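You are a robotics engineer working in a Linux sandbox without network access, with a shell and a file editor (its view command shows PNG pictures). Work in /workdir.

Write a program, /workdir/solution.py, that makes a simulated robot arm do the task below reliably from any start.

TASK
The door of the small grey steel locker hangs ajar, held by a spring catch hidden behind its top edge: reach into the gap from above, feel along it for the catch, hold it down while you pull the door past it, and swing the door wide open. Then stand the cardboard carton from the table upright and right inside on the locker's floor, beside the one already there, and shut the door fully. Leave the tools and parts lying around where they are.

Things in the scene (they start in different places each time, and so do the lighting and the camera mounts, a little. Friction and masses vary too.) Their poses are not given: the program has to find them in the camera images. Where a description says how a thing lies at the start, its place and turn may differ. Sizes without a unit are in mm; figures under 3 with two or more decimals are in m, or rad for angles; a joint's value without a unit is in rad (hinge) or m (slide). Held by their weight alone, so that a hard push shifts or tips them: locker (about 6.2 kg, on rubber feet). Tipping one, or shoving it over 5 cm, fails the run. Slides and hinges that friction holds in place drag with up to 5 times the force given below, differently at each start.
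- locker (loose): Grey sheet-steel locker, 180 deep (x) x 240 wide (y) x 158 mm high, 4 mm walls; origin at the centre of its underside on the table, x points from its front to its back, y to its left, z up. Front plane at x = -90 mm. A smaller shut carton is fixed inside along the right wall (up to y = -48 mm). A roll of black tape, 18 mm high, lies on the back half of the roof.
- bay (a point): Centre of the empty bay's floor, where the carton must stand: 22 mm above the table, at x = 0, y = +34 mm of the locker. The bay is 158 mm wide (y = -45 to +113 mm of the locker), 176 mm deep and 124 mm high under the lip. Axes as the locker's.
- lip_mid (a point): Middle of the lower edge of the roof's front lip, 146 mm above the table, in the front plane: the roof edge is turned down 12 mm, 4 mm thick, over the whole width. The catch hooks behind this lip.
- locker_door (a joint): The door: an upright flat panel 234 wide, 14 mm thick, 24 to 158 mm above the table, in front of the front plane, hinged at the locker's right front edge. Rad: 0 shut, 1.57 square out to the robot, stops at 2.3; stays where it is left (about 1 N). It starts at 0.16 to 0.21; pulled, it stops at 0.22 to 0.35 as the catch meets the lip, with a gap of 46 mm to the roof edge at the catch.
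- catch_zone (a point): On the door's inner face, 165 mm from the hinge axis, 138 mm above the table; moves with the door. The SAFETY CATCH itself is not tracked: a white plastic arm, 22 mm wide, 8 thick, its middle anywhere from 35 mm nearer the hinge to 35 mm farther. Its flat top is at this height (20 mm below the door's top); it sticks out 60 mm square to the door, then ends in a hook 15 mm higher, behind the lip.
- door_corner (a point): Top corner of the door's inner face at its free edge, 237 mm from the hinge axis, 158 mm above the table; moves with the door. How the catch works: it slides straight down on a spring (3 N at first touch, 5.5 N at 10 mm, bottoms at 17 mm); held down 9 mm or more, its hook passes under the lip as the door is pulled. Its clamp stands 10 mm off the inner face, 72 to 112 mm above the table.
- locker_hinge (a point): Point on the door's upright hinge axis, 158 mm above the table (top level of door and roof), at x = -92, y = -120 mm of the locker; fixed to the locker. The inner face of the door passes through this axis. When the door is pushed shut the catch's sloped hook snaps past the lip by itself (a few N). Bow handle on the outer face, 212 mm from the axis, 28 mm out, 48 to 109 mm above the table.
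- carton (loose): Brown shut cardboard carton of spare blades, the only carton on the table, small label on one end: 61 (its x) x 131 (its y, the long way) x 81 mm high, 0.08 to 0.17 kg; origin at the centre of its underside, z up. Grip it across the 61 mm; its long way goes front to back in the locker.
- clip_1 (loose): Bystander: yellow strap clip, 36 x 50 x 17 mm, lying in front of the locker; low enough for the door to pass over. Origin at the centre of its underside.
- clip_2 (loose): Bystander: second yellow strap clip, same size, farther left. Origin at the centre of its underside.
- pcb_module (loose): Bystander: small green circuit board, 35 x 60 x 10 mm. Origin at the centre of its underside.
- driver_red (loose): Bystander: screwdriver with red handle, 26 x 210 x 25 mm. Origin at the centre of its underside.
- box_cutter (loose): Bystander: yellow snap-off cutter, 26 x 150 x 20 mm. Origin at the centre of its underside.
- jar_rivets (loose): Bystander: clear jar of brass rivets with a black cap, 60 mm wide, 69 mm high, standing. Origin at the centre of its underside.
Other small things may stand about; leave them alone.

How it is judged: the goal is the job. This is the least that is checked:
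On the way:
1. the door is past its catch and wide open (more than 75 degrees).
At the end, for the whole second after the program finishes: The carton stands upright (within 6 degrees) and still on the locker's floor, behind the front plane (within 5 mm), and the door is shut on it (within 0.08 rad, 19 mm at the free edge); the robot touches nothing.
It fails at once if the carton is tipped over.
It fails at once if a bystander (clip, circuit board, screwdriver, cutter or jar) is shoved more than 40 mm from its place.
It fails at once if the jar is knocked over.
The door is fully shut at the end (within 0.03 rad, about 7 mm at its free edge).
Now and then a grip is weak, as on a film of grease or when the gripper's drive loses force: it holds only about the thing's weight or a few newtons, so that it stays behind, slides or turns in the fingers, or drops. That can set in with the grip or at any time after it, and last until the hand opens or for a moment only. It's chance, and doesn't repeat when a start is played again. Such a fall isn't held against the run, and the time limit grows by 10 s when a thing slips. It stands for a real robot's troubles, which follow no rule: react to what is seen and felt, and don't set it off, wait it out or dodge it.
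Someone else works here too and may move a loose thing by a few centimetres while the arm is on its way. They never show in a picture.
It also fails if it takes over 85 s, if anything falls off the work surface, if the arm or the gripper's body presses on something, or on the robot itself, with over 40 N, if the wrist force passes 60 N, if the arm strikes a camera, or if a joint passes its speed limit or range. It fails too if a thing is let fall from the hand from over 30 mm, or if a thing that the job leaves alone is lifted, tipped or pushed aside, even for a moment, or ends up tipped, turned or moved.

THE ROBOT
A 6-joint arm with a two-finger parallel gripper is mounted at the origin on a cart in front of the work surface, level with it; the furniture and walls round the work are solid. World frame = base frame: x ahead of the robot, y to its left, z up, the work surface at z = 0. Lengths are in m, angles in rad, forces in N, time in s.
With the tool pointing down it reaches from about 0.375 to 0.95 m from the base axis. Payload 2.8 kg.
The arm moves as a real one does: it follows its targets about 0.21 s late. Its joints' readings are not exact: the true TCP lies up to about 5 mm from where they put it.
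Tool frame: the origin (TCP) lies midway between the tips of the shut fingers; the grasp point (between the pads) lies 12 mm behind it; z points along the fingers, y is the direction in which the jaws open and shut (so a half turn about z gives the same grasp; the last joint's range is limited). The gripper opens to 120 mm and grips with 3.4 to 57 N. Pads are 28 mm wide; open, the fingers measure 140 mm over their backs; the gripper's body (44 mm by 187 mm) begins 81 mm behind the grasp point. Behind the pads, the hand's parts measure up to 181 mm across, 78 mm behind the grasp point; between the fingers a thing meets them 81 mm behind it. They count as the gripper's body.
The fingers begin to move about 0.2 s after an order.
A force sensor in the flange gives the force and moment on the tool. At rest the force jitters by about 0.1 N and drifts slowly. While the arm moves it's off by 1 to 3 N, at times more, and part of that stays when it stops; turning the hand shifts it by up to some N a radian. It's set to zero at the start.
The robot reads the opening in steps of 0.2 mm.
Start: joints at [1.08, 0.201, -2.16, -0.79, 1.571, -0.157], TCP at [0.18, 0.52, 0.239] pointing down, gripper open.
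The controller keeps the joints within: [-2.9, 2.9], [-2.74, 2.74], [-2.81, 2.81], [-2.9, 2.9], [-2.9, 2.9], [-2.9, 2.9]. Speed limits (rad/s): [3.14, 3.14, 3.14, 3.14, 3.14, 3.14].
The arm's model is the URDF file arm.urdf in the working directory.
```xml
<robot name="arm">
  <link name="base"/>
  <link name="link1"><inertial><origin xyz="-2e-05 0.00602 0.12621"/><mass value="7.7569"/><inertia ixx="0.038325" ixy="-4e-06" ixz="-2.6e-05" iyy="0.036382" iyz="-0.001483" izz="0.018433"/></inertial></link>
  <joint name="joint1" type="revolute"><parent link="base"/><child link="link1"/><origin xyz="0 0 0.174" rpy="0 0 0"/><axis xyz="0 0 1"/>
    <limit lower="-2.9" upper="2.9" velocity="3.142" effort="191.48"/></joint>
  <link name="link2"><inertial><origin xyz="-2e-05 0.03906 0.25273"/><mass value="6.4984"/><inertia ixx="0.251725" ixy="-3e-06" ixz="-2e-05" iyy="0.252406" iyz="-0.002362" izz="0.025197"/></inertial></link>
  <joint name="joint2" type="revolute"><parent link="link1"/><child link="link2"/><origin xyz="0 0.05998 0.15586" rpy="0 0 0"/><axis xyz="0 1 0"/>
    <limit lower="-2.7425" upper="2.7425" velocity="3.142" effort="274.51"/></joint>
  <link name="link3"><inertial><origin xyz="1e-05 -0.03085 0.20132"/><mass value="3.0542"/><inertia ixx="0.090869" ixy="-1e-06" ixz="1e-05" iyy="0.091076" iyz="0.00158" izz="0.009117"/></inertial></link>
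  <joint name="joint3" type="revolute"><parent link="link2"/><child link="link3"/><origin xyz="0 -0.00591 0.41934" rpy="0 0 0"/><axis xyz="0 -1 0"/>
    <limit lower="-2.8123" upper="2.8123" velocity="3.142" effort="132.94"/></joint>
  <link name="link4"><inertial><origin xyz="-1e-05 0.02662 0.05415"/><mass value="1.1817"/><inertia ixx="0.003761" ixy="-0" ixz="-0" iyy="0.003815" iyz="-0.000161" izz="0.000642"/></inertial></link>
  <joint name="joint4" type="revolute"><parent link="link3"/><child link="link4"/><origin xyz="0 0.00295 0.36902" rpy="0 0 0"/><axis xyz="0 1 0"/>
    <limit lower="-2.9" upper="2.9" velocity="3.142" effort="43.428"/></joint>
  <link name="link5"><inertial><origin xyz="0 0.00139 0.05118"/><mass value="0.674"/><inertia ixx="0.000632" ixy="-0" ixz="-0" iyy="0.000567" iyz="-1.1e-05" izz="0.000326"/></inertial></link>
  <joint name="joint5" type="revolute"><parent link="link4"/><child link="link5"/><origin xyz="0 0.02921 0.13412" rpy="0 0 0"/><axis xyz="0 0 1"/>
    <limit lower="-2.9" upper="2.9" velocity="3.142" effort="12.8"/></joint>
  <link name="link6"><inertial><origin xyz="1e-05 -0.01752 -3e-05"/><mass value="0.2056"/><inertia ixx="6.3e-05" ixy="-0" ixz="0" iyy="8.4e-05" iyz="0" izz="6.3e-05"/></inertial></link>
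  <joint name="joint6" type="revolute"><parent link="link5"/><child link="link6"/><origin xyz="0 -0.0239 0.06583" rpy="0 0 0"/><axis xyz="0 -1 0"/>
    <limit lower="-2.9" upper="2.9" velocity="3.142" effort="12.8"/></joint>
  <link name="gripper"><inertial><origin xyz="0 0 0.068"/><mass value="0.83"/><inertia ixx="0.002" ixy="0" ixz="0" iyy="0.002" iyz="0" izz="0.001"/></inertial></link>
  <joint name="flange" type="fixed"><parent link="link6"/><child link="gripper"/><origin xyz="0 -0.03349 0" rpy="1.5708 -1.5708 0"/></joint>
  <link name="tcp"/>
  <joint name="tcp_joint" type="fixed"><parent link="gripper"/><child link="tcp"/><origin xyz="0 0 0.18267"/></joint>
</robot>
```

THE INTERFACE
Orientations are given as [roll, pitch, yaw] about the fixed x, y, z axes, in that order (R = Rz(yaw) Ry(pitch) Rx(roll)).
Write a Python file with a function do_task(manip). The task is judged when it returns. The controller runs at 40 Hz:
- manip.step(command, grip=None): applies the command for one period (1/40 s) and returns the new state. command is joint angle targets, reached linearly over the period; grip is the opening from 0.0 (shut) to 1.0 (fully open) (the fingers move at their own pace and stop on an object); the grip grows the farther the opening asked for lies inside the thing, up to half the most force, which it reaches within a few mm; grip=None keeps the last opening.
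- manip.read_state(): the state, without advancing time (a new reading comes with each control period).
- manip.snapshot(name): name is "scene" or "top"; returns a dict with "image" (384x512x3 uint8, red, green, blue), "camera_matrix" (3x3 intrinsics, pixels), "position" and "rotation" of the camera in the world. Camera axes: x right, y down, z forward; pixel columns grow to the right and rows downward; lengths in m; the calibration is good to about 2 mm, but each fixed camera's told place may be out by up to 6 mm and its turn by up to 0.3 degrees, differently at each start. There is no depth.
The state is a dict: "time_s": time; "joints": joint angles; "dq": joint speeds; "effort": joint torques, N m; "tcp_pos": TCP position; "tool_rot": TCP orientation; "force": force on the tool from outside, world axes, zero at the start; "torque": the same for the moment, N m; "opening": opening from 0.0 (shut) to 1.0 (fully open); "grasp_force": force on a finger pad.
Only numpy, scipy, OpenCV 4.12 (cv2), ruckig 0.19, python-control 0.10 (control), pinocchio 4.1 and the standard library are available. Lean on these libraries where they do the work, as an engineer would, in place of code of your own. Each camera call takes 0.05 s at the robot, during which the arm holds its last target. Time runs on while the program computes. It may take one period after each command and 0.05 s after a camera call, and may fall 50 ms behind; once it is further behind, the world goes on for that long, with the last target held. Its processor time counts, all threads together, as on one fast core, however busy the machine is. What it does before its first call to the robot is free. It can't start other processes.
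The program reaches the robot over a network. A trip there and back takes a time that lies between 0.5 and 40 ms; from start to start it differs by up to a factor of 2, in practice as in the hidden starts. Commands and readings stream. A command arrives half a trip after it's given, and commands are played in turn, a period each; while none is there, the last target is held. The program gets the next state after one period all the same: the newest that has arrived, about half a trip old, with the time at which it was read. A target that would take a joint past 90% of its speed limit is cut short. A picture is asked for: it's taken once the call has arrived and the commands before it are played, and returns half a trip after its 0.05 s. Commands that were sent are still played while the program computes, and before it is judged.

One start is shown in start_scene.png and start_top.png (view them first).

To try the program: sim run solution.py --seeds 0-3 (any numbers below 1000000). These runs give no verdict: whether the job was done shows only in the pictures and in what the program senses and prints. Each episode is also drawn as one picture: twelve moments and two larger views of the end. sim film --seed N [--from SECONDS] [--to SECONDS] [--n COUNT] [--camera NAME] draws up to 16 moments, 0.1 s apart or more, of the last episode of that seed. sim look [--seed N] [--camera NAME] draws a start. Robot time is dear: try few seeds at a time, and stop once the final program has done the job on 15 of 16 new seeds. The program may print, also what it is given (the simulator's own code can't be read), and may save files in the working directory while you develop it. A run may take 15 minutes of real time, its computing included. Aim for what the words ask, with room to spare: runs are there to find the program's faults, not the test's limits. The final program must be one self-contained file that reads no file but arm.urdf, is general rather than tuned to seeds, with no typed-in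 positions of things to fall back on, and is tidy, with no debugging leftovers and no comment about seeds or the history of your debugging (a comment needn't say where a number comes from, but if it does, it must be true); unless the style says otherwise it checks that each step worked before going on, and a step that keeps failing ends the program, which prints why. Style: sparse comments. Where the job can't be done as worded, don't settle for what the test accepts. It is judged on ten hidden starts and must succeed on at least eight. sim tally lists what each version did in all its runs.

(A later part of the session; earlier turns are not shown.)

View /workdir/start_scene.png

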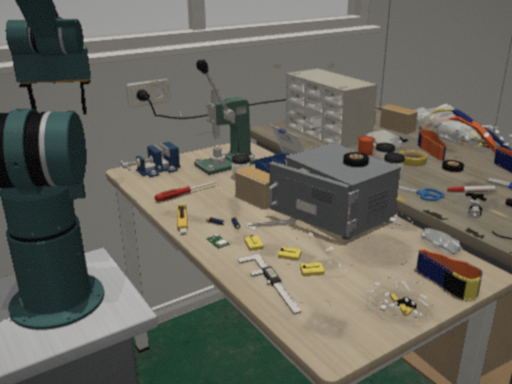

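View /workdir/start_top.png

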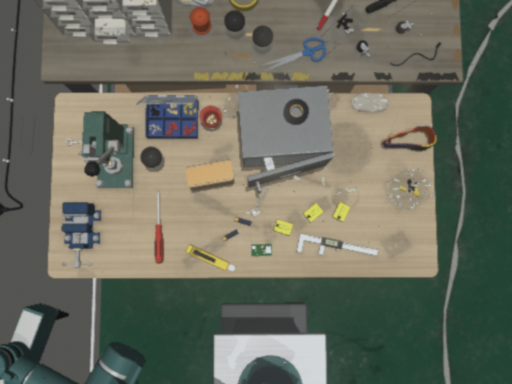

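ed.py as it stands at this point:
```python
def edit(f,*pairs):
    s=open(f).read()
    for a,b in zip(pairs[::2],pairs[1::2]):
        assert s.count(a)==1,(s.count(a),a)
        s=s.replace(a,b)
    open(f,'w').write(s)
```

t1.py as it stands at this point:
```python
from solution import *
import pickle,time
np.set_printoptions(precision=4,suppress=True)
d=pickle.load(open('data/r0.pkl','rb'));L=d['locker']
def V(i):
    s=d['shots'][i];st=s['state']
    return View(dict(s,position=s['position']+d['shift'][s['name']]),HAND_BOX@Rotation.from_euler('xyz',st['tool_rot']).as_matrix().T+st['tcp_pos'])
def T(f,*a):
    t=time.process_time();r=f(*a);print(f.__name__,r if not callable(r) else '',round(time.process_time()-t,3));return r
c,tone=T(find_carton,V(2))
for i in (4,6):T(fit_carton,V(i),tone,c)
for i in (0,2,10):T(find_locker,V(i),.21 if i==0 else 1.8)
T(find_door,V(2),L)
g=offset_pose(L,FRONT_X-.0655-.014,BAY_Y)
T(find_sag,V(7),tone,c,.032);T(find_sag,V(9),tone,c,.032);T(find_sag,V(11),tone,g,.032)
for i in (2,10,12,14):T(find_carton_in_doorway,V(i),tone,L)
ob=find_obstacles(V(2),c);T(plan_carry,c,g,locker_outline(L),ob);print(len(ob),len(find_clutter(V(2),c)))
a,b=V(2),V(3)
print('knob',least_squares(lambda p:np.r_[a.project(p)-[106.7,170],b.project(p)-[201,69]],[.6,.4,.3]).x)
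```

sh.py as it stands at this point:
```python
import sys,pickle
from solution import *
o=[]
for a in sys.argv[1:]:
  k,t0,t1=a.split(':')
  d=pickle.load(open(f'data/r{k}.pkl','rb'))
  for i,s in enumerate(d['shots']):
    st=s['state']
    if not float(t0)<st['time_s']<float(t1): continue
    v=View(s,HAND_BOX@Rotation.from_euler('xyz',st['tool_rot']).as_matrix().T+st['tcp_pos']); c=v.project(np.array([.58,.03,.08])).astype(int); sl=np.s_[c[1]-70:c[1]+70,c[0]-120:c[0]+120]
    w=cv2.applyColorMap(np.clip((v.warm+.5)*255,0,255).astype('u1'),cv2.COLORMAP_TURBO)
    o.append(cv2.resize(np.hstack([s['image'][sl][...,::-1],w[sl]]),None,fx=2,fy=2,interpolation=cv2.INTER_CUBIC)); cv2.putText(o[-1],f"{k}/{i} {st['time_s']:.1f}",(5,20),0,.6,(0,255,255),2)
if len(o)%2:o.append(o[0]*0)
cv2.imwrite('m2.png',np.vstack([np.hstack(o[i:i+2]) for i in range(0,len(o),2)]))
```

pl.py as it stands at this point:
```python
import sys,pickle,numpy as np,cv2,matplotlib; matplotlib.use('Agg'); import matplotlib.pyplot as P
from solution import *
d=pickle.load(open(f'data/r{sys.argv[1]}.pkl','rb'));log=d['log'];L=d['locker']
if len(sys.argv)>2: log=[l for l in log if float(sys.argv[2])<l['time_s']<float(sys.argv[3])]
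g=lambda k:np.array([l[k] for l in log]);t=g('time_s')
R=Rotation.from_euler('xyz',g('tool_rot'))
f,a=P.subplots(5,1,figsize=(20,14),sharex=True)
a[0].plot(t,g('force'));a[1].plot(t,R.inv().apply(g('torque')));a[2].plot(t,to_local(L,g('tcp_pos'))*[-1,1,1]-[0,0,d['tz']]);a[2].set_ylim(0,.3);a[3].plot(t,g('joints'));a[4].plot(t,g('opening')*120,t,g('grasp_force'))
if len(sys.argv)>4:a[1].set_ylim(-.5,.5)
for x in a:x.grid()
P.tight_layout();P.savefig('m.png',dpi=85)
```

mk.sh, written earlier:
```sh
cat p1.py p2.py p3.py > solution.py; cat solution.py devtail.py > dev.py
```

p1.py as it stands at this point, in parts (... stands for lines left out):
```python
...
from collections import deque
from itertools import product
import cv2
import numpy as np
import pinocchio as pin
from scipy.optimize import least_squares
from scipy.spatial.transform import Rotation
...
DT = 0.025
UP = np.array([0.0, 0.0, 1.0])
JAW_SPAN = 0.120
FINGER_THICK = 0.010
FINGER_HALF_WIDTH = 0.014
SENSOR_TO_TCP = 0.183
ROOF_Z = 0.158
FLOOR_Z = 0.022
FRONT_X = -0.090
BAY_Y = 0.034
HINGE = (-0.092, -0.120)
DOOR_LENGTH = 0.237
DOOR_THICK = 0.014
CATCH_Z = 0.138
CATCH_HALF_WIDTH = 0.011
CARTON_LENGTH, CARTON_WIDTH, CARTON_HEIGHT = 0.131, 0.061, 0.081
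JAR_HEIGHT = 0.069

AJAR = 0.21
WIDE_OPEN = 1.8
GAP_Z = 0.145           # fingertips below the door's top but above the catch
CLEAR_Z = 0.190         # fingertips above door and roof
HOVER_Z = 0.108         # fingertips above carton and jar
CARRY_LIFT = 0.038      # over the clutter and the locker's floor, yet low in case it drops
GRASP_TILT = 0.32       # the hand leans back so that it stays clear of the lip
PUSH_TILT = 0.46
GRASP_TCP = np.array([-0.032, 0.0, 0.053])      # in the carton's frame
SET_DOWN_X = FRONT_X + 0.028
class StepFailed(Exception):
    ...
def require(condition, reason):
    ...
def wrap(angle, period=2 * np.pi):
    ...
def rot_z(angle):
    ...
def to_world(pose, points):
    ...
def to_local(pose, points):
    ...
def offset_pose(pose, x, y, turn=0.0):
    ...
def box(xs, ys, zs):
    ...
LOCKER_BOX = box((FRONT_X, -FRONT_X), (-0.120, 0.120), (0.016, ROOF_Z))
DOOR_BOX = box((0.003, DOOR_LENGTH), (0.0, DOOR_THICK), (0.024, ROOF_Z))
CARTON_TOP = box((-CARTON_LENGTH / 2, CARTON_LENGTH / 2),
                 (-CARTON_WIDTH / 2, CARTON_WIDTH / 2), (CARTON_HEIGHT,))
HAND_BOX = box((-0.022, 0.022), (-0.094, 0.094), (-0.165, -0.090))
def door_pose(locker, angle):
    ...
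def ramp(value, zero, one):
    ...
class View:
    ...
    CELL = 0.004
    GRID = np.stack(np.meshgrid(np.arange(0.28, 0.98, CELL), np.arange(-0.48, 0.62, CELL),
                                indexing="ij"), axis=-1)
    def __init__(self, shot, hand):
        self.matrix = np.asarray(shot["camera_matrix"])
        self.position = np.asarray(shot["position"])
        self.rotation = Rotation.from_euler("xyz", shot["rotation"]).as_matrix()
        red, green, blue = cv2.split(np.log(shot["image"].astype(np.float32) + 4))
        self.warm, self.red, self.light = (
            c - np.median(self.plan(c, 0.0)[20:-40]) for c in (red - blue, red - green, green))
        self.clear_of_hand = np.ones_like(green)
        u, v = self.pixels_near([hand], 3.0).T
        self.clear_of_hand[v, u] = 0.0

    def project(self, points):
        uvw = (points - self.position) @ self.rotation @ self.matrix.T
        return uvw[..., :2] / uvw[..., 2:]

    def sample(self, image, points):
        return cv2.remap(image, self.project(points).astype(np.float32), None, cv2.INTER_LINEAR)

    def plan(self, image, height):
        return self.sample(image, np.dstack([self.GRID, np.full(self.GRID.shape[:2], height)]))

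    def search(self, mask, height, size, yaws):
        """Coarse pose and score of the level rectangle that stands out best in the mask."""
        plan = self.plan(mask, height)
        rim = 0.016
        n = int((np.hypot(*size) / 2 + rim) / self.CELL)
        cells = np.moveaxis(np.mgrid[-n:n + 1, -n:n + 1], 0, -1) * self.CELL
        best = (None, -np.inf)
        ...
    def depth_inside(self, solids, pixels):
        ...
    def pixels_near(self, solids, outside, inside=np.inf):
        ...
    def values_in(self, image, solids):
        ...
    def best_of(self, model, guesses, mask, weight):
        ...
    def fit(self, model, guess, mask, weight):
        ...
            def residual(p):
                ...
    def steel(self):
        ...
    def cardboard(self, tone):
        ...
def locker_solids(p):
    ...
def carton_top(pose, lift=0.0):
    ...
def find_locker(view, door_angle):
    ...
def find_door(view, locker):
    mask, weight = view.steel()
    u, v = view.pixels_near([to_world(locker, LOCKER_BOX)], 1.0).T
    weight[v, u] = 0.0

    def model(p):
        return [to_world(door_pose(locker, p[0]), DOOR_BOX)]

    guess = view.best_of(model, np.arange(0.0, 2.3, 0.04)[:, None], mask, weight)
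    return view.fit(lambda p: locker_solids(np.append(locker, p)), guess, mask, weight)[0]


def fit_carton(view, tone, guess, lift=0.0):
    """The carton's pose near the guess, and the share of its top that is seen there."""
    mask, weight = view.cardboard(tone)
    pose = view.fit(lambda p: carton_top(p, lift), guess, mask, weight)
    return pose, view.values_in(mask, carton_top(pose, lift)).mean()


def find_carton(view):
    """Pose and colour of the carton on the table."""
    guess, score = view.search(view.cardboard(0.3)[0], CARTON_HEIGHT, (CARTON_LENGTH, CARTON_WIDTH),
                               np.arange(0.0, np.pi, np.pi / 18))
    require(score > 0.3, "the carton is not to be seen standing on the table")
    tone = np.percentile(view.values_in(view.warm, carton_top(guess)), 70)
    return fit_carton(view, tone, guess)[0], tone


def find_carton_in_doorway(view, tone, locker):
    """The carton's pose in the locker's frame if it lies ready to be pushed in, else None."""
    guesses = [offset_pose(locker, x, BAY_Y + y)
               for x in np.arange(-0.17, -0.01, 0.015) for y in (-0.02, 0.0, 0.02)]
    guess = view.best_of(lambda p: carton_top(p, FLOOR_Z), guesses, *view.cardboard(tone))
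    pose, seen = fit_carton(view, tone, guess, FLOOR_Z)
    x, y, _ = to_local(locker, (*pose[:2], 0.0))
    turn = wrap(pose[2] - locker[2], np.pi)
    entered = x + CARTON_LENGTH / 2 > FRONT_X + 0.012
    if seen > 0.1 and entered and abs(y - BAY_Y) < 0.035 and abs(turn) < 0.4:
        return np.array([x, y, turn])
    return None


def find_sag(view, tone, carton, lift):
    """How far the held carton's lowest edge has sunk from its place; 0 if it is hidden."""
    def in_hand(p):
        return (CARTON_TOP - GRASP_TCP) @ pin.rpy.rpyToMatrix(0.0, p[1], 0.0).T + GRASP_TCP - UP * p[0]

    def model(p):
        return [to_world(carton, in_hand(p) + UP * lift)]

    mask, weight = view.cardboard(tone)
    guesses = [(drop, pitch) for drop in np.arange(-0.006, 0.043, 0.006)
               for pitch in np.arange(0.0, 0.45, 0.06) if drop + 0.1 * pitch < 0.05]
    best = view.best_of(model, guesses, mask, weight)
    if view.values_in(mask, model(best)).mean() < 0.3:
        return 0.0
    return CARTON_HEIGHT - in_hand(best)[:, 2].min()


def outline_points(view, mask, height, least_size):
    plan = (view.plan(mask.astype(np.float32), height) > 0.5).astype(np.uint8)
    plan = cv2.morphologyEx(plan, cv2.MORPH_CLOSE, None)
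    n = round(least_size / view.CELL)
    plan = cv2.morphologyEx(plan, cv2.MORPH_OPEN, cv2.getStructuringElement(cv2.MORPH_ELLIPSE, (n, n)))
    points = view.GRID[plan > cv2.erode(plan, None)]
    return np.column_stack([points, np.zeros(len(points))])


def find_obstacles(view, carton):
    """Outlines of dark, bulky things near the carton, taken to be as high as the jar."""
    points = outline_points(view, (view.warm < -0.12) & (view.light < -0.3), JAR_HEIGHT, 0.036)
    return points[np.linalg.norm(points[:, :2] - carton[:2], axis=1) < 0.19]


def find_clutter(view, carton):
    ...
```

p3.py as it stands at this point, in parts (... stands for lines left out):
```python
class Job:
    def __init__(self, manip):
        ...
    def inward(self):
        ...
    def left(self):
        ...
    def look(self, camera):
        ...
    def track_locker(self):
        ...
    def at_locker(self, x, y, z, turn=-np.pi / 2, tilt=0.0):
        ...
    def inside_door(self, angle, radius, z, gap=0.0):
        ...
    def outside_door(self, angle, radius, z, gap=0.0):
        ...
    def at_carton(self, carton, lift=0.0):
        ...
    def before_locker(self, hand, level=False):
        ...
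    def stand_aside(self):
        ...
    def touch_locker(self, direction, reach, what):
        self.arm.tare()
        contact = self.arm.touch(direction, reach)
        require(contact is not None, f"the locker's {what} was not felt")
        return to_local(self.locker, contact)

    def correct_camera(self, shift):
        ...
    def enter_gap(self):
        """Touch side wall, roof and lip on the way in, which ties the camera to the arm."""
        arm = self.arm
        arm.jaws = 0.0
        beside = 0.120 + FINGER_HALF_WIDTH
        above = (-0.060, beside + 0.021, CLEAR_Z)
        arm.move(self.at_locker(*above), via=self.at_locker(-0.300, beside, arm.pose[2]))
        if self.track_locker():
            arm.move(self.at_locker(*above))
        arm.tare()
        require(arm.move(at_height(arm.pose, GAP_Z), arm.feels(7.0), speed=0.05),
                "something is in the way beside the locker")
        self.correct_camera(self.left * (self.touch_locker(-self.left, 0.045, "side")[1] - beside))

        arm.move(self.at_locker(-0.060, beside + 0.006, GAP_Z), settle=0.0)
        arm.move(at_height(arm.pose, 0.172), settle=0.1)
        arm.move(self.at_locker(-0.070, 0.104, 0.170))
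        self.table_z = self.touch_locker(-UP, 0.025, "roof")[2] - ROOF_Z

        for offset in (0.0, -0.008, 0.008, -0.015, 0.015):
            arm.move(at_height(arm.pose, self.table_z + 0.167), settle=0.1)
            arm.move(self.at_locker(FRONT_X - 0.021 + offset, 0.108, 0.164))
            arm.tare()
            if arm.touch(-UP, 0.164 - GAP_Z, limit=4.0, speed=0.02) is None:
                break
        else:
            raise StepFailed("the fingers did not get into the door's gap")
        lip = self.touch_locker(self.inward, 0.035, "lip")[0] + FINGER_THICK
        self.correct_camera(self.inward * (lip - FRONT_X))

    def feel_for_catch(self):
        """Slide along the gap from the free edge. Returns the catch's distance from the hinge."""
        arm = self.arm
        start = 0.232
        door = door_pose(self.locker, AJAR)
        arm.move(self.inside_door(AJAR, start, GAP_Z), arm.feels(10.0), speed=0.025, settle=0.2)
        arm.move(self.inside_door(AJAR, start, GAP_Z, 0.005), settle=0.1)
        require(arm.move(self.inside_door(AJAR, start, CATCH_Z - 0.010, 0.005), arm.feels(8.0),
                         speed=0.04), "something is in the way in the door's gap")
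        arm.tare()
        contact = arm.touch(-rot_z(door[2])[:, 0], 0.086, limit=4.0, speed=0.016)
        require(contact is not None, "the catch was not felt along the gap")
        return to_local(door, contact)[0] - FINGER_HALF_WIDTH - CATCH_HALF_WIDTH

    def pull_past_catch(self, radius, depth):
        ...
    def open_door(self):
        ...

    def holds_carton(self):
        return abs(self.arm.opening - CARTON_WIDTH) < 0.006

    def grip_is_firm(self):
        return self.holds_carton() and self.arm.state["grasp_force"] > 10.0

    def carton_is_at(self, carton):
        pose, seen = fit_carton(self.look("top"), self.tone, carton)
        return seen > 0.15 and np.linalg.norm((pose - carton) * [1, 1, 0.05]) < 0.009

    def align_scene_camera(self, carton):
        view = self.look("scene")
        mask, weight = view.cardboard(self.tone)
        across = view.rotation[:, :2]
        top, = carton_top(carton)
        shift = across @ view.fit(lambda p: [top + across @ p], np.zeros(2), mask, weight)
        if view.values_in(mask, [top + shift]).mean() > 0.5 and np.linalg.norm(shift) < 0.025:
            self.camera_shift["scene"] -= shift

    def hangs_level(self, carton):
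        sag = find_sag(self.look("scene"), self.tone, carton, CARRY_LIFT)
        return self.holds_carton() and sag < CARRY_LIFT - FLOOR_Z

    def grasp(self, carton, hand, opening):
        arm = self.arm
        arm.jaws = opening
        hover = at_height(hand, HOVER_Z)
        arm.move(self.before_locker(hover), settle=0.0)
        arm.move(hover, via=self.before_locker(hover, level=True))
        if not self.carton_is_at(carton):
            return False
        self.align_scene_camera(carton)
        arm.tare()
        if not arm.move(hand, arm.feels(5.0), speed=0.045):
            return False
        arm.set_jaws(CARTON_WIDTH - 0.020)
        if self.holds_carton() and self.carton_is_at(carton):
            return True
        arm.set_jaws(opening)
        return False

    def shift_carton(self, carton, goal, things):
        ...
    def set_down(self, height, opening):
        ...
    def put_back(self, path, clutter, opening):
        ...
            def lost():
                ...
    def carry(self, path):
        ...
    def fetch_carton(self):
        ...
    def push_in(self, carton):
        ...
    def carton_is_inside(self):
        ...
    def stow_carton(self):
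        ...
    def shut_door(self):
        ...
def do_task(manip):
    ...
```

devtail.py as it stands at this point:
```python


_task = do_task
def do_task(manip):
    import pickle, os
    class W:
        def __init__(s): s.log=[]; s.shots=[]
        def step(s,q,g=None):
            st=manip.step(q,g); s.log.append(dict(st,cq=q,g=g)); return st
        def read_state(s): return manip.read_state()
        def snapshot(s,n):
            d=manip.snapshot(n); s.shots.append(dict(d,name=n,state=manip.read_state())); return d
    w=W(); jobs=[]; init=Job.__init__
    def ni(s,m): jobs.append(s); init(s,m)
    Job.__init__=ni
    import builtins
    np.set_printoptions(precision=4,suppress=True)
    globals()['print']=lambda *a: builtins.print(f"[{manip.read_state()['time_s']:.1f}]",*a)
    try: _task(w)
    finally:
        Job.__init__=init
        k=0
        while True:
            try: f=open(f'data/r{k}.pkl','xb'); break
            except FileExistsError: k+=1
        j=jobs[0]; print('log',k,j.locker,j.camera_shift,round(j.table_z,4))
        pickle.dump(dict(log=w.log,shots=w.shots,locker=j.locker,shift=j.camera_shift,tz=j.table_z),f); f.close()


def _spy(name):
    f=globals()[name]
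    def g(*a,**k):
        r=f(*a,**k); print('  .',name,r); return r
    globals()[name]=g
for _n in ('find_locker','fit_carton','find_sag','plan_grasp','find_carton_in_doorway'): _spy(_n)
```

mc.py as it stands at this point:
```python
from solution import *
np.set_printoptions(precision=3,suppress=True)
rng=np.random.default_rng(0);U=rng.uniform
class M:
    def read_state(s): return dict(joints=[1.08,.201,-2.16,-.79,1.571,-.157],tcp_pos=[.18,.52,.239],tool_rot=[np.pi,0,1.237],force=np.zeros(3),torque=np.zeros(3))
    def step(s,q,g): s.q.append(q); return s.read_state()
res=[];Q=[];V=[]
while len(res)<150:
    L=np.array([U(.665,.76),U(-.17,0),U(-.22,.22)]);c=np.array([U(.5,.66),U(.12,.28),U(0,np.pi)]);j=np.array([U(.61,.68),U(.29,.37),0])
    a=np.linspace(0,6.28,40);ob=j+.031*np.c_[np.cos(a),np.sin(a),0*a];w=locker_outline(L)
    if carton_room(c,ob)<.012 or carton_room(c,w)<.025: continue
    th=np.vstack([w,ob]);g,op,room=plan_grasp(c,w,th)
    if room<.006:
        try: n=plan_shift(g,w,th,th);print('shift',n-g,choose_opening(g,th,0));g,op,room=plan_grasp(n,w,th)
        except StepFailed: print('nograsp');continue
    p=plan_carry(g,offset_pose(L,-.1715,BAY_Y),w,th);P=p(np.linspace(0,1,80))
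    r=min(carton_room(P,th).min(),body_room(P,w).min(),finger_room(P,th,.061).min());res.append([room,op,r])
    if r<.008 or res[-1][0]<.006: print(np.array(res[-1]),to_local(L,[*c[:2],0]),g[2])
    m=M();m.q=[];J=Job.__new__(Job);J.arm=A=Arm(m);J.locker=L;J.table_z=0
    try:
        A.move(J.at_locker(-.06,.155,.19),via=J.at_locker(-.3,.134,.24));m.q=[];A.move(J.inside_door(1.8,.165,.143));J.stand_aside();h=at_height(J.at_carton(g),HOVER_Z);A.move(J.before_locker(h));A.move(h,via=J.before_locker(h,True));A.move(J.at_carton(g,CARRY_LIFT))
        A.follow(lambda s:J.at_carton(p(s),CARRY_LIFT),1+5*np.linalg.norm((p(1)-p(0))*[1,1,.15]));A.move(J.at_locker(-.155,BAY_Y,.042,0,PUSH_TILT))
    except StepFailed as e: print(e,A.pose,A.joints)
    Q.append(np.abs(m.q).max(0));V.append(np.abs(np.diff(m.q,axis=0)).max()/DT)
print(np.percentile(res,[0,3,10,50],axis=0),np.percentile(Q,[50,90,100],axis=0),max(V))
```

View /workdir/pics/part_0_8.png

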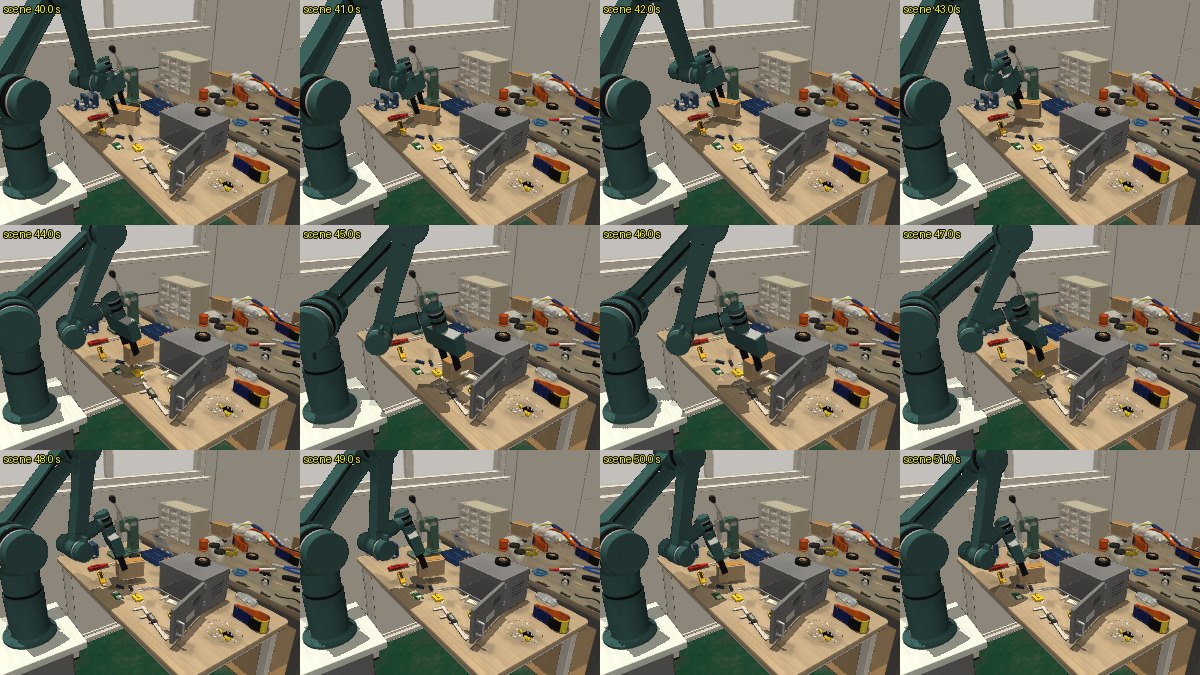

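```bash
cd /workdir; python3 - <<'E'
from ed import edit
edit('p1.py','''        self.warm, self.red, self.light = (
            c - np.median(self.plan(c, 0.0)[20:-40]) for c in (red - blue, red - green, green))
''','''        channels = cv2.merge([red - blue, red - green, green])
        bench = self.plan(channels, 0.0)[20:-40:2, ::2].reshape(-1, 3)
        low, high = np.percentile(bench[:, 0], (62, 78))
        wood = np.median(bench[(bench[:, 0] >= low) & (bench[:, 0] <= high)], axis=0)
        self.warm, self.red, self.light = cv2.split(channels - wood)
''','WIDE_OPEN = 1.8','WIDE_OPEN = 1.88',
'''    def sample(self, image, points):
        return cv2.remap(image, self.project(points).astype(np.float32), None, cv2.INTER_LINEAR)

    def plan(self, image, height):
        return self.sample(image, np.dstack([self.GRID, np.full(self.GRID.shape[:2], height)]))
''','''    def plan(self, image, height):
        """The image resampled on the grid, in a level plane."""
        uv = self.project(np.dstack([self.GRID, np.full(self.GRID.shape[:2], height)]))
        return cv2.remap(image, uv.astype(np.float32), None, cv2.INTER_LINEAR)
''','''def find_carton_in_doorway''','''def carton_is_at(view, tone, carton):
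    mask, weight = view.cardboard(tone)
    fitted, _ = fit_carton(view, tone, carton)
    here, there = (view.values_in((2 * mask - 1) * weight, carton_top(p)).mean()
                   for p in (carton, fitted))
    near = np.linalg.norm((fitted - carton) * [1, 1, 0.05]) < 0.009
    return here > -0.02 and (near or there - here < 0.02)


def find_carton_in_doorway''')
s=open('p1.py').read()
i=s.index('    def in_hand(p)');j=s.index('def outline_points')
s=s[:i]+'''    mask, weight = view.cardboard(tone)
    top_evidence = 0.4 * mask - (1 - mask) * weight
    level = np.vstack([CARTON_TOP, CARTON_TOP * [1, 1, 0]]) - GRASP_TCP

    def sunk(drop, pitch):
        turned = level @ pin.rpy.rpyToMatrix(0.0, pitch, 0.0).T
        return to_world(carton, turned + GRASP_TCP + UP * (lift - drop))

    def score(corners):
        return view.values_in(top_evidence, [corners[:4]]).sum() + view.values_in(mask, [corners]).sum()

    best = max((sunk(drop, pitch) for drop in np.arange(-0.012, 0.043, 0.006)
                for pitch in np.arange(0.0, 0.45, 0.08) if drop + 0.1 * pitch < 0.05), key=score)
    if view.values_in(mask, [best[:4]]).mean() < 0.25:
        return 0.0
    return lift - best[:, 2].min()


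'''+s[j:]
open('p1.py','w').write(s)
s=open('p3.py').read()
i=s.index('    def carton_is_at');j=s.index('    def align_scene')
s=(s[:i]+s[j:]).replace('self.carton_is_at(carton)','carton_is_at(self.look("top"), self.tone, carton)')
open('p3.py','w').write(s)
edit('p3.py','limit=4.0, speed=0.016','limit=4.0, speed=0.02','sag < CARRY_LIFT - FLOOR_Z','sag < 0.020',
'''        arm.move(hover, via=self.before_locker(hover, level=True))
''','''        arm.tare()
        require(arm.move(hover, arm.feels(15.0), via=self.before_locker(hover, level=True)),
                "the hand met something on its way to the carton")
''')
edit('devtail.py',"manip.read_state()['time_s']:.1f","(w.log[-1]['time_s'] if w.log else 0):.1f","'fit_carton','find_sag','plan_grasp'","'find_carton','find_sag'","print('  .',name,r); return r","r is None or print('  .',name,np.round(r,3) if np.isscalar(r) else r); return r")
E
sh mk.sh; sed -i '/plan_carry/d;/knob/d' t1.py; OMP_NUM_THREADS=1 python3 t1.py && sim run dev.py --seeds 8,11,20
```

```text
find_carton (array([0.5843, 0.2287, 1.102 ]), np.float32(0.31643778)) 0.178
fit_carton (array([0.5836, 0.228 , 1.102 ]), np.float32(0.5415215)) 0.033
fit_carton (array([0.5834, 0.2282, 1.0999]), np.float32(0.6134268)) 0.031
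find_locker [ 0.7052 -0.1613 -0.1904] 0.201
find_locker [ 0.7048 -0.1612 -0.1976] 0.215
find_locker [ 0.705  -0.1612 -0.1955] 0.21
find_door 1.7999584938126363 0.08
find_sag 0.024000000000000004 0.056
find_sag -0.011999999999999997 0.055
find_sag -0.005999999999999998 0.063
find_carton_in_doorway None 0.085
find_carton_in_doorway None 0.061
find_carton_in_doorway [-0.0658  0.0318  0.0679] 0.07
find_carton_in_doorway None 0.083
seed 8: ran (68.69 s, 0.38 s of it while the program computed)
  peaks (forces smoothed over 0.04 s; joint_speed as a share of its limit): {'wrist_N': 25.86, 'joint_speed': 0.62}; upsets: ['carton was moved 16 mm at 29.5 s']
  printed:
    [0.0]   . find_locker [ 0.6571 -0.1392  0.1203]
    [3.0]   . find_locker [ 0.6568 -0.1378  0.1204]
    [19.6] catch 164 mm from the hinge, pushing back with 5.9 N
    [26.5] door open at 108 degrees
    [26.5]   . find_carton (array([0.5393, 0.2305, 2.1515]), np.float32(0.23302203))
    [30.3] the carton is not where it was seen
    [34.3]   . find_carton (array([0.5497, 0.2445, 2.1815]), np.float32(0.23776078))
    [41.6]   . find_sag 0.0
    [45.1]   . find_sag -0.006
    [45.1]   . find_locker [ 0.6557 -0.1367  0.1155]
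    [49.5]   . find_carton_in_doorway [-0.0575  0.0325  0.02  ]
    [53.2] carton stands in the bay
    [67.2] door at 0.007 rad by touch, -0.008 rad by sight
    [67.2] done
    [67.2] log 5 [ 0.6556 -0.1369  0.1203] {'top': array([-0.0016,  0.0023,  0.    ]), 'scene': array([-0.0069,  0.0038, -0.002 ])} -0.0019
seed 11: ran (59.98 s, 0.33 s of it while the program computed)
  peaks (forces smoothed over 0.04 s; joint_speed as a share of its limit): {'wrist_N': 23.17, 'joint_speed': 0.67}
  printed:
    [0.0]   . find_locker [ 0.6679 -0.1623 -0.1793]
    [3.0]   . find_locker [ 0.6679 -0.1616 -0.1787]
    [19.8] catch 174 mm from the hinge, pushing back with 5.7 N
    [26.7] door open at 109 degrees
    [26.7]   . find_carton (array([0.5476, 0.1837, 2.0141]), np.float32(0.38401523))
    [33.0]   . find_sag 0.0
    [36.5]   . find_sag 0.0
    [36.5]   . find_locker [ 0.6744 -0.1622 -0.1855]
    [40.9]   . find_carton_in_doorway [-0.0583  0.0326  0.0696]
    [44.6] carton stands in the bay
    [58.5] door at 0.009 rad by touch, -0.013 rad by sight
    [58.5] done
    [58.5] log 4 [ 0.6742 -0.1622 -0.1793] {'top': array([0.0063, 0.0001, 0.    ]), 'scene': array([ 0.0026, -0.0007,  0.0019])} -0.002
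seed 20: ran (59.63 s, 0.33 s of it while the program computed)
  peaks (forces smoothed over 0.04 s; joint_speed as a share of its limit): {'wrist_N': 22.75, 'joint_speed': 0.67}; upsets: ['carton was moved 26 mm at 1.7 s']
  printed:
    [0.0]   . find_locker [ 0.7108 -0.0857  0.0153]
    [2.9]   . find_locker [ 0.7107 -0.0857  0.015 ]
    [19.5] catch 162 mm from the hinge, pushing back with 5.8 N
    [26.4] door open at 110 degrees
    [26.4]   . find_carton (array([0.5663, 0.1769, 2.2259]), np.float32(0.36865956))
    [32.7]   . find_sag 0.0
    [36.1]   . find_sag 0.0
    [36.1]   . find_locker [ 0.7091 -0.0813  0.012 ]
    [40.5]   . find_carton_in_doorway [-0.0612  0.0286 -0.0014]
    [44.3] carton stands in the bay
    [58.2] door at 0.008 rad by touch, -0.003 rad by sight
    [58.2] done
    [58.2] log 3 [ 0.7093 -0.0812  0.0153] {'top': array([-0.0014,  0.0045,  0.    ]), 'scene': array([-0.0072,  0.0022, -0.0053])} -0.0021
seed 8 drawn, picture: /workdir/pics/film_8_8.png
seed 11 drawn, picture: /workdir/pics/film_8_11.png
seed 20 drawn, picture: /workdir/pics/film_8_20.png
3 run
```

```bash
cd /workdir; python3 sh.py 3:36:60 5:45:70; python3 pl.py 5; sim tally
```

View /workdir/m2.png

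View /workdir/m.png

```text
version 1, cap.py: 1 runs, on seeds 0; peak wrist force 0 N, highest fall 0 mm, largest shift of a thing to be left alone 0 mm
version 2, e1.py: 1 runs, on seeds 1; peak wrist force 34 N, highest fall 0 mm, largest shift of a thing to be left alone 1 mm
version 3, dev.py: 1 runs, on seeds 0; peak wrist force 45 N, highest fall 0 mm, largest shift of a thing to be left alone 0 mm
version 4, dev.py: 2 runs, on seeds 1,8; peak wrist force 22 N, highest fall 0 mm, largest shift of a thing to be left alone 0 mm
version 5, dev.py: 3 runs, on seeds 8,11,20; peak wrist force 26 N, highest fall 0 mm, largest shift of a thing to be left alone 0 mm
The program as it stands hasn't run.
```

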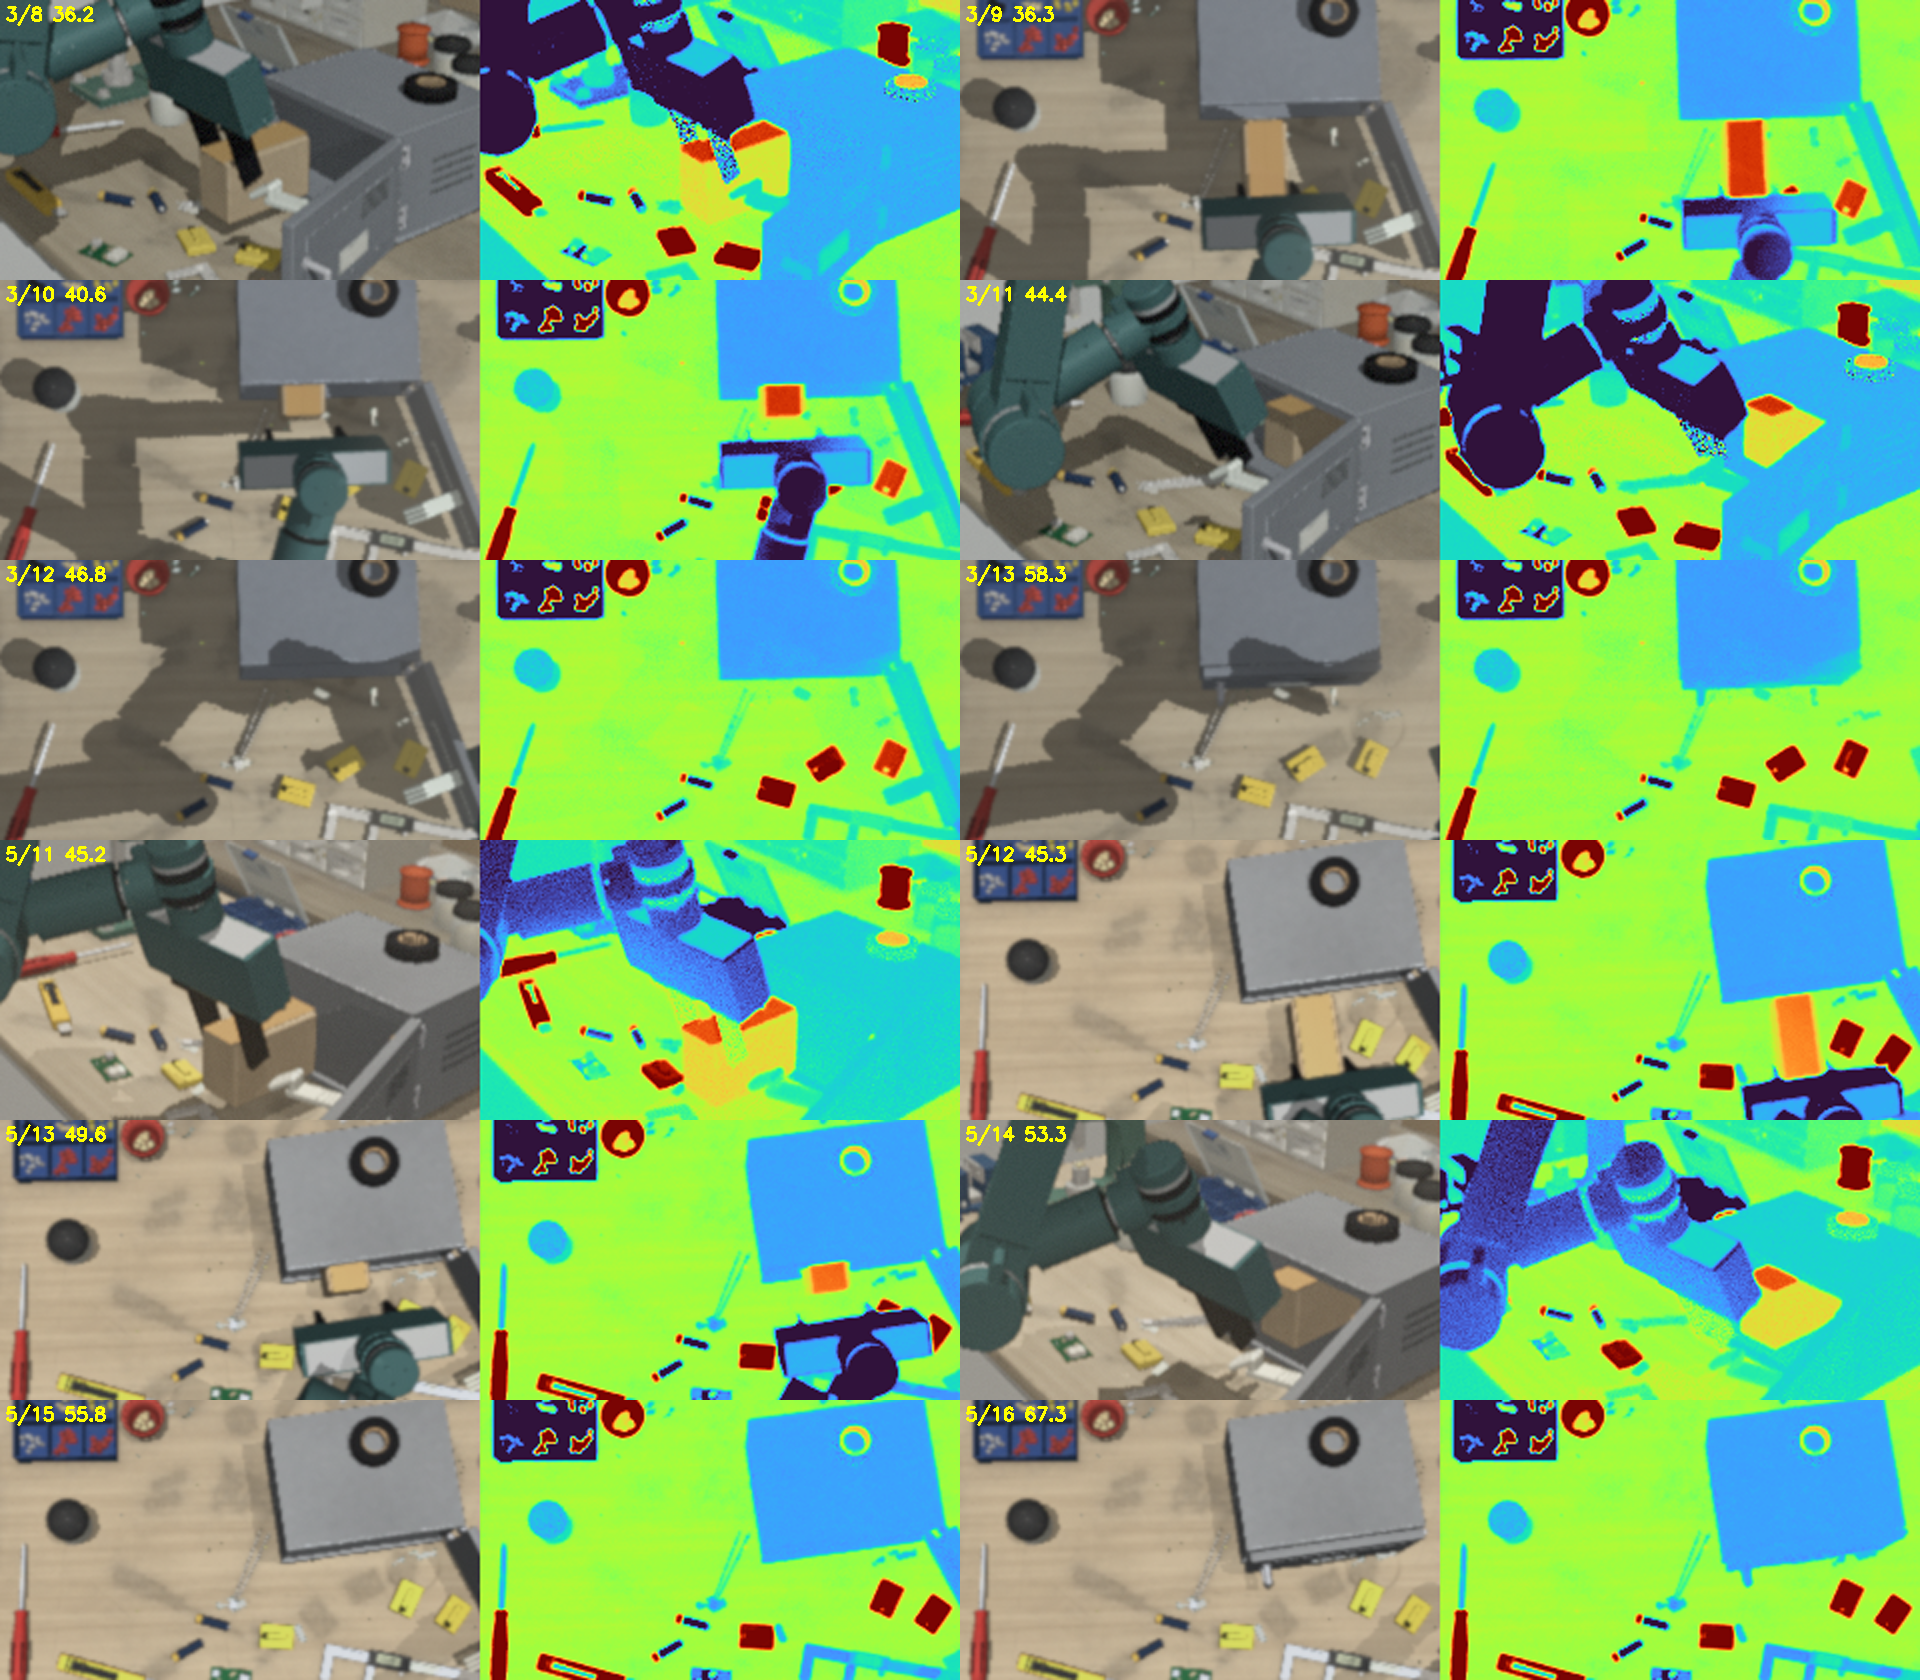

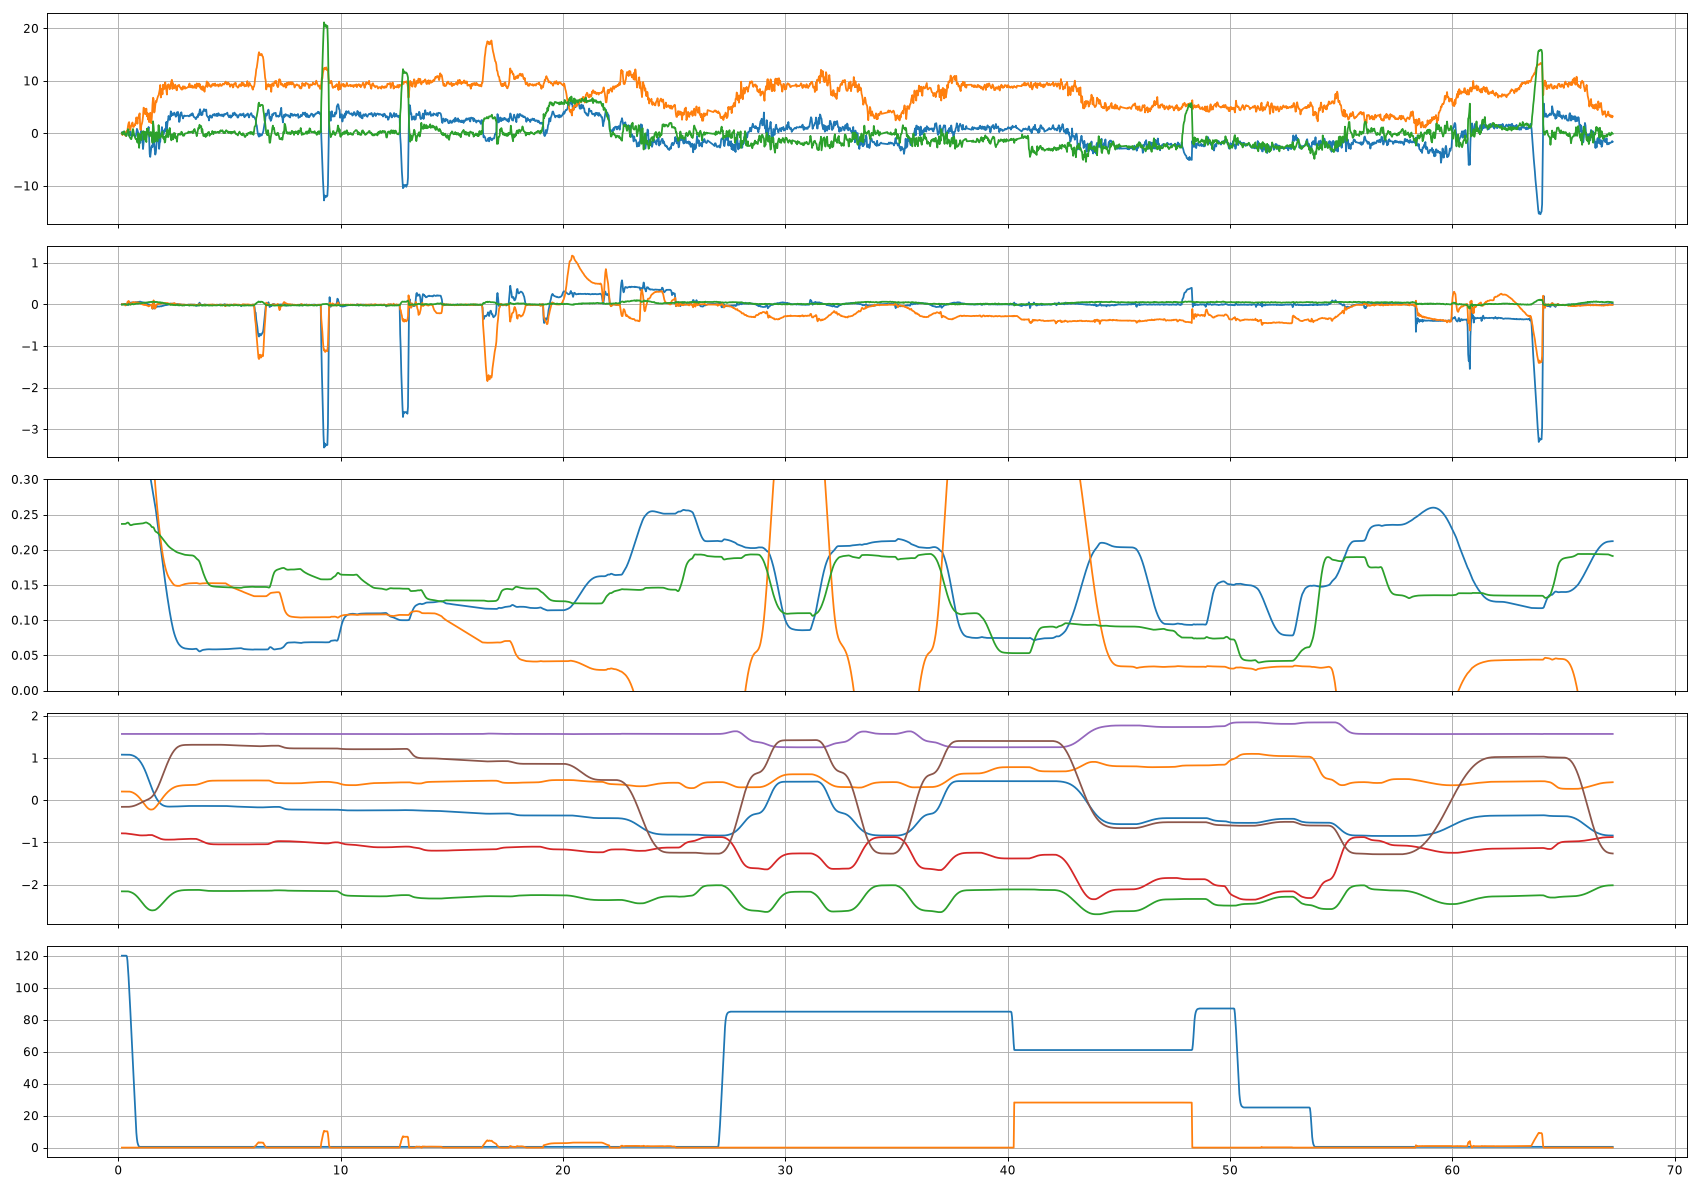

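```bash
cd /workdir; python3 - <<'E'
from ed import edit
edit('p1.py','''    """The carton's pose near the guess, and the share of its top that is seen there."""
    mask, weight = view.cardboard(tone)
    pose = view.fit(lambda p: carton_top(p, lift), guess, mask, weight)
    return pose, view.values_in(mask, carton_top(pose, lift)).mean()
''','''    return view.fit(lambda p: carton_top(p, lift), guess, *view.cardboard(tone))
''','guess)[0], tone','guess), tone','fitted, _ =','fitted =',
'''    guess = view.best_of(lambda p: carton_top(p, FLOOR_Z), guesses, *view.cardboard(tone))
    pose, seen = fit_carton(view, tone, guess, FLOOR_Z)
''','''    mask, weight = view.cardboard(tone)
    guess = view.best_of(lambda p: carton_top(p, FLOOR_Z), guesses, mask, weight)
    pose = fit_carton(view, tone, guess, FLOOR_Z)
    seen, missing = (view.values_in(image, carton_top(pose, FLOOR_Z)).mean()
                     for image in (mask, (1 - mask) * weight))
''','if seen > 0.1 and entered','if seen > max(0.1, 4 * missing) and entered',
'[:, None], mask, weight)','[:, None], ramp(mask, 0.1, 0.6), weight)')
E
sh mk.sh; sed -i 's/U(.665,.76),U(-.17,0)/U(.64,.70),U(-.19,0)/; s/<150/<80/' mc.py; OMP_NUM_THREADS=1 python3 mc.py
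for m in A B C; do python3 - $m <<'E'
import sys
m=sys.argv[1]
s=open('dev.py').read()
s=s.replace("            st=manip.step(q,g); s.log","""            s.n=getattr(s,'n',0); s.done=getattr(s,'done',False); weak=False
            if abs(g-.041/.12)<1e-3 and not s.done:
                s.n+=1; weak=s.n>%d
                if weak: g=%s
            elif s.n: s.done=True
            st=manip.step(q,g)
            if weak: st=dict(st,grasp_force=28.)
            s.log"""%{'A':(24,'.0612/.12'),'B':(125,'.0612/.12'),'C':(240,'.064/.12 if s.n<252 else g')}[m])
open(f'dev{m}.py','w').write(s)
E
done; sim run devA.py --seeds 12 | grep -v find_locker; sim run devB.py --seeds 4| grep -v find_locker;  sim run devC.py --seeds 16| grep -v find_locker
```

```text
shift [-0.015  0.03   0.   ] (np.float64(0.105), np.float64(0.022))
shift [0.    0.015 0.   ] (np.float64(0.105), np.float64(0.022))
shift [-0.015  0.015  0.   ] (np.float64(0.105), np.float64(0.022))
shift [ 0.   -0.03  0.  ] (np.float64(0.07499999999999997), np.float64(0.0008535129990544163))
shift [-0.015  0.     0.   ] (np.float64(0.105), np.float64(0.022))
shift [0.    0.045 0.   ] (np.float64(0.105), np.float64(0.022))
shift [0.    0.015 0.   ] (np.float64(0.105), np.float64(0.022))
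[[0.009 0.08  0.011]
 [0.013 0.102 0.012]
 [0.019 0.105 0.013]
 [0.022 0.105 0.016]] [[0.774 1.114 2.694 2.391 1.881 1.635]
 [0.867 1.166 2.735 2.514 1.891 2.328]
 [0.926 1.203 2.767 2.589 1.91  2.706]] 2.310207970135778
seed 12: ran (67.26 s, 0.24 s of it while the program computed)
  peaks (forces smoothed over 0.04 s; joint_speed as a share of its limit): {'wrist_N': 20.72, 'joint_speed': 0.62}
  printed:
    [18.8] catch 190 mm from the hinge, pushing back with 6.0 N
    [25.8] door open at 108 degrees
    [25.8]   . find_carton (array([0.6035, 0.1292, 0.5005]), np.float32(0.31431663))
    [25.8] sliding the carton into the clear
    [35.6]   . find_carton (array([0.5922, 0.1307, 0.4893]), np.float32(0.31291932))
    [41.5]   . find_sag 0.0
    [43.9]   . find_sag 0.008
    [47.8]   . find_carton_in_doorway [-0.0626  0.0304  0.0463]
    [51.8] carton stands in the bay
    [65.8] door at 0.007 rad by touch, -0.014 rad by sight
    [65.8] done
    [65.8] log 6 [ 0.7006 -0.0927 -0.1252] {'top': array([-0.0021, -0.0055,  0.    ]), 'scene': array([-0.0024,  0.0027,  0.0021])} -0.0021
seed 12 drawn, picture: /workdir/pics/film_9_12.png
1 run
seed 4: ran (76.96 s, 0.35 s of it while the program computed)
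  peaks (forces smoothed over 0.04 s; joint_speed as a share of its limit): {'wrist_N': 24.16, 'joint_speed': 0.67}
  printed:
    [20.1] catch 168 mm from the hinge, pushing back with 5.6 N
    [27.0] door open at 108 degrees
    [27.0]   . find_carton (array([0.6129, 0.2351, 2.5529]), np.float32(0.3359047))
    [33.5]   . find_sag 0.006
    [36.4] the carton slipped or met something; putting it down
    [45.0]   . find_carton (array([0.4916, 0.1583, 0.6022]), np.float32(0.28295904))
    [50.9]   . find_sag -0.006
    [53.3]   . find_sag -0.006
    [57.6]   . find_carton_in_doorway [-0.0623  0.0315  0.0142]
    [61.5] carton stands in the bay
    [75.5] door at 0.007 rad by touch, -0.016 rad by sight
    [75.5] done
    [75.5] log 7 [ 0.6976 -0.0524 -0.1632] {'top': array([ 0.0051, -0.003 ,  0.    ]), 'scene': array([ 0.0046, -0.0024,  0.0013])} -0.0021
seed 4 drawn, picture: /workdir/pics/film_10_4.png
1 run
seed 16: ran (57.68 s, 0.28 s of it while the program computed)
  peaks (forces smoothed over 0.04 s; joint_speed as a share of its limit): {'wrist_N': 22.44, 'joint_speed': 0.62}; upsets: ['carton was moved 20 mm at 1.8 s']
  printed:
    [18.5] catch 187 mm from the hinge, pushing back with 5.5 N
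    [25.4] door open at 108 degrees
    [25.4]   . find_carton (array([0.6367, 0.1293, 2.9697]), np.float32(0.35549888))
    [31.6]   . find_sag 0.0
    [34.3]   . find_sag 0.0
    [38.5]   . find_carton_in_doorway [-0.0601  0.0308  0.0054]
    [42.4] carton stands in the bay
    [56.2] door at 0.007 rad by touch, -0.007 rad by sight
    [56.2] done
    [56.2] log 8 [ 0.7109 -0.1412 -0.056 ] {'top': array([-0.    ,  0.0043,  0.    ]), 'scene': array([-0.0025, -0.0007, -0.0044])} -0.0021
seed 16 drawn, picture: /workdir/pics/film_11_16.png
1 run
```

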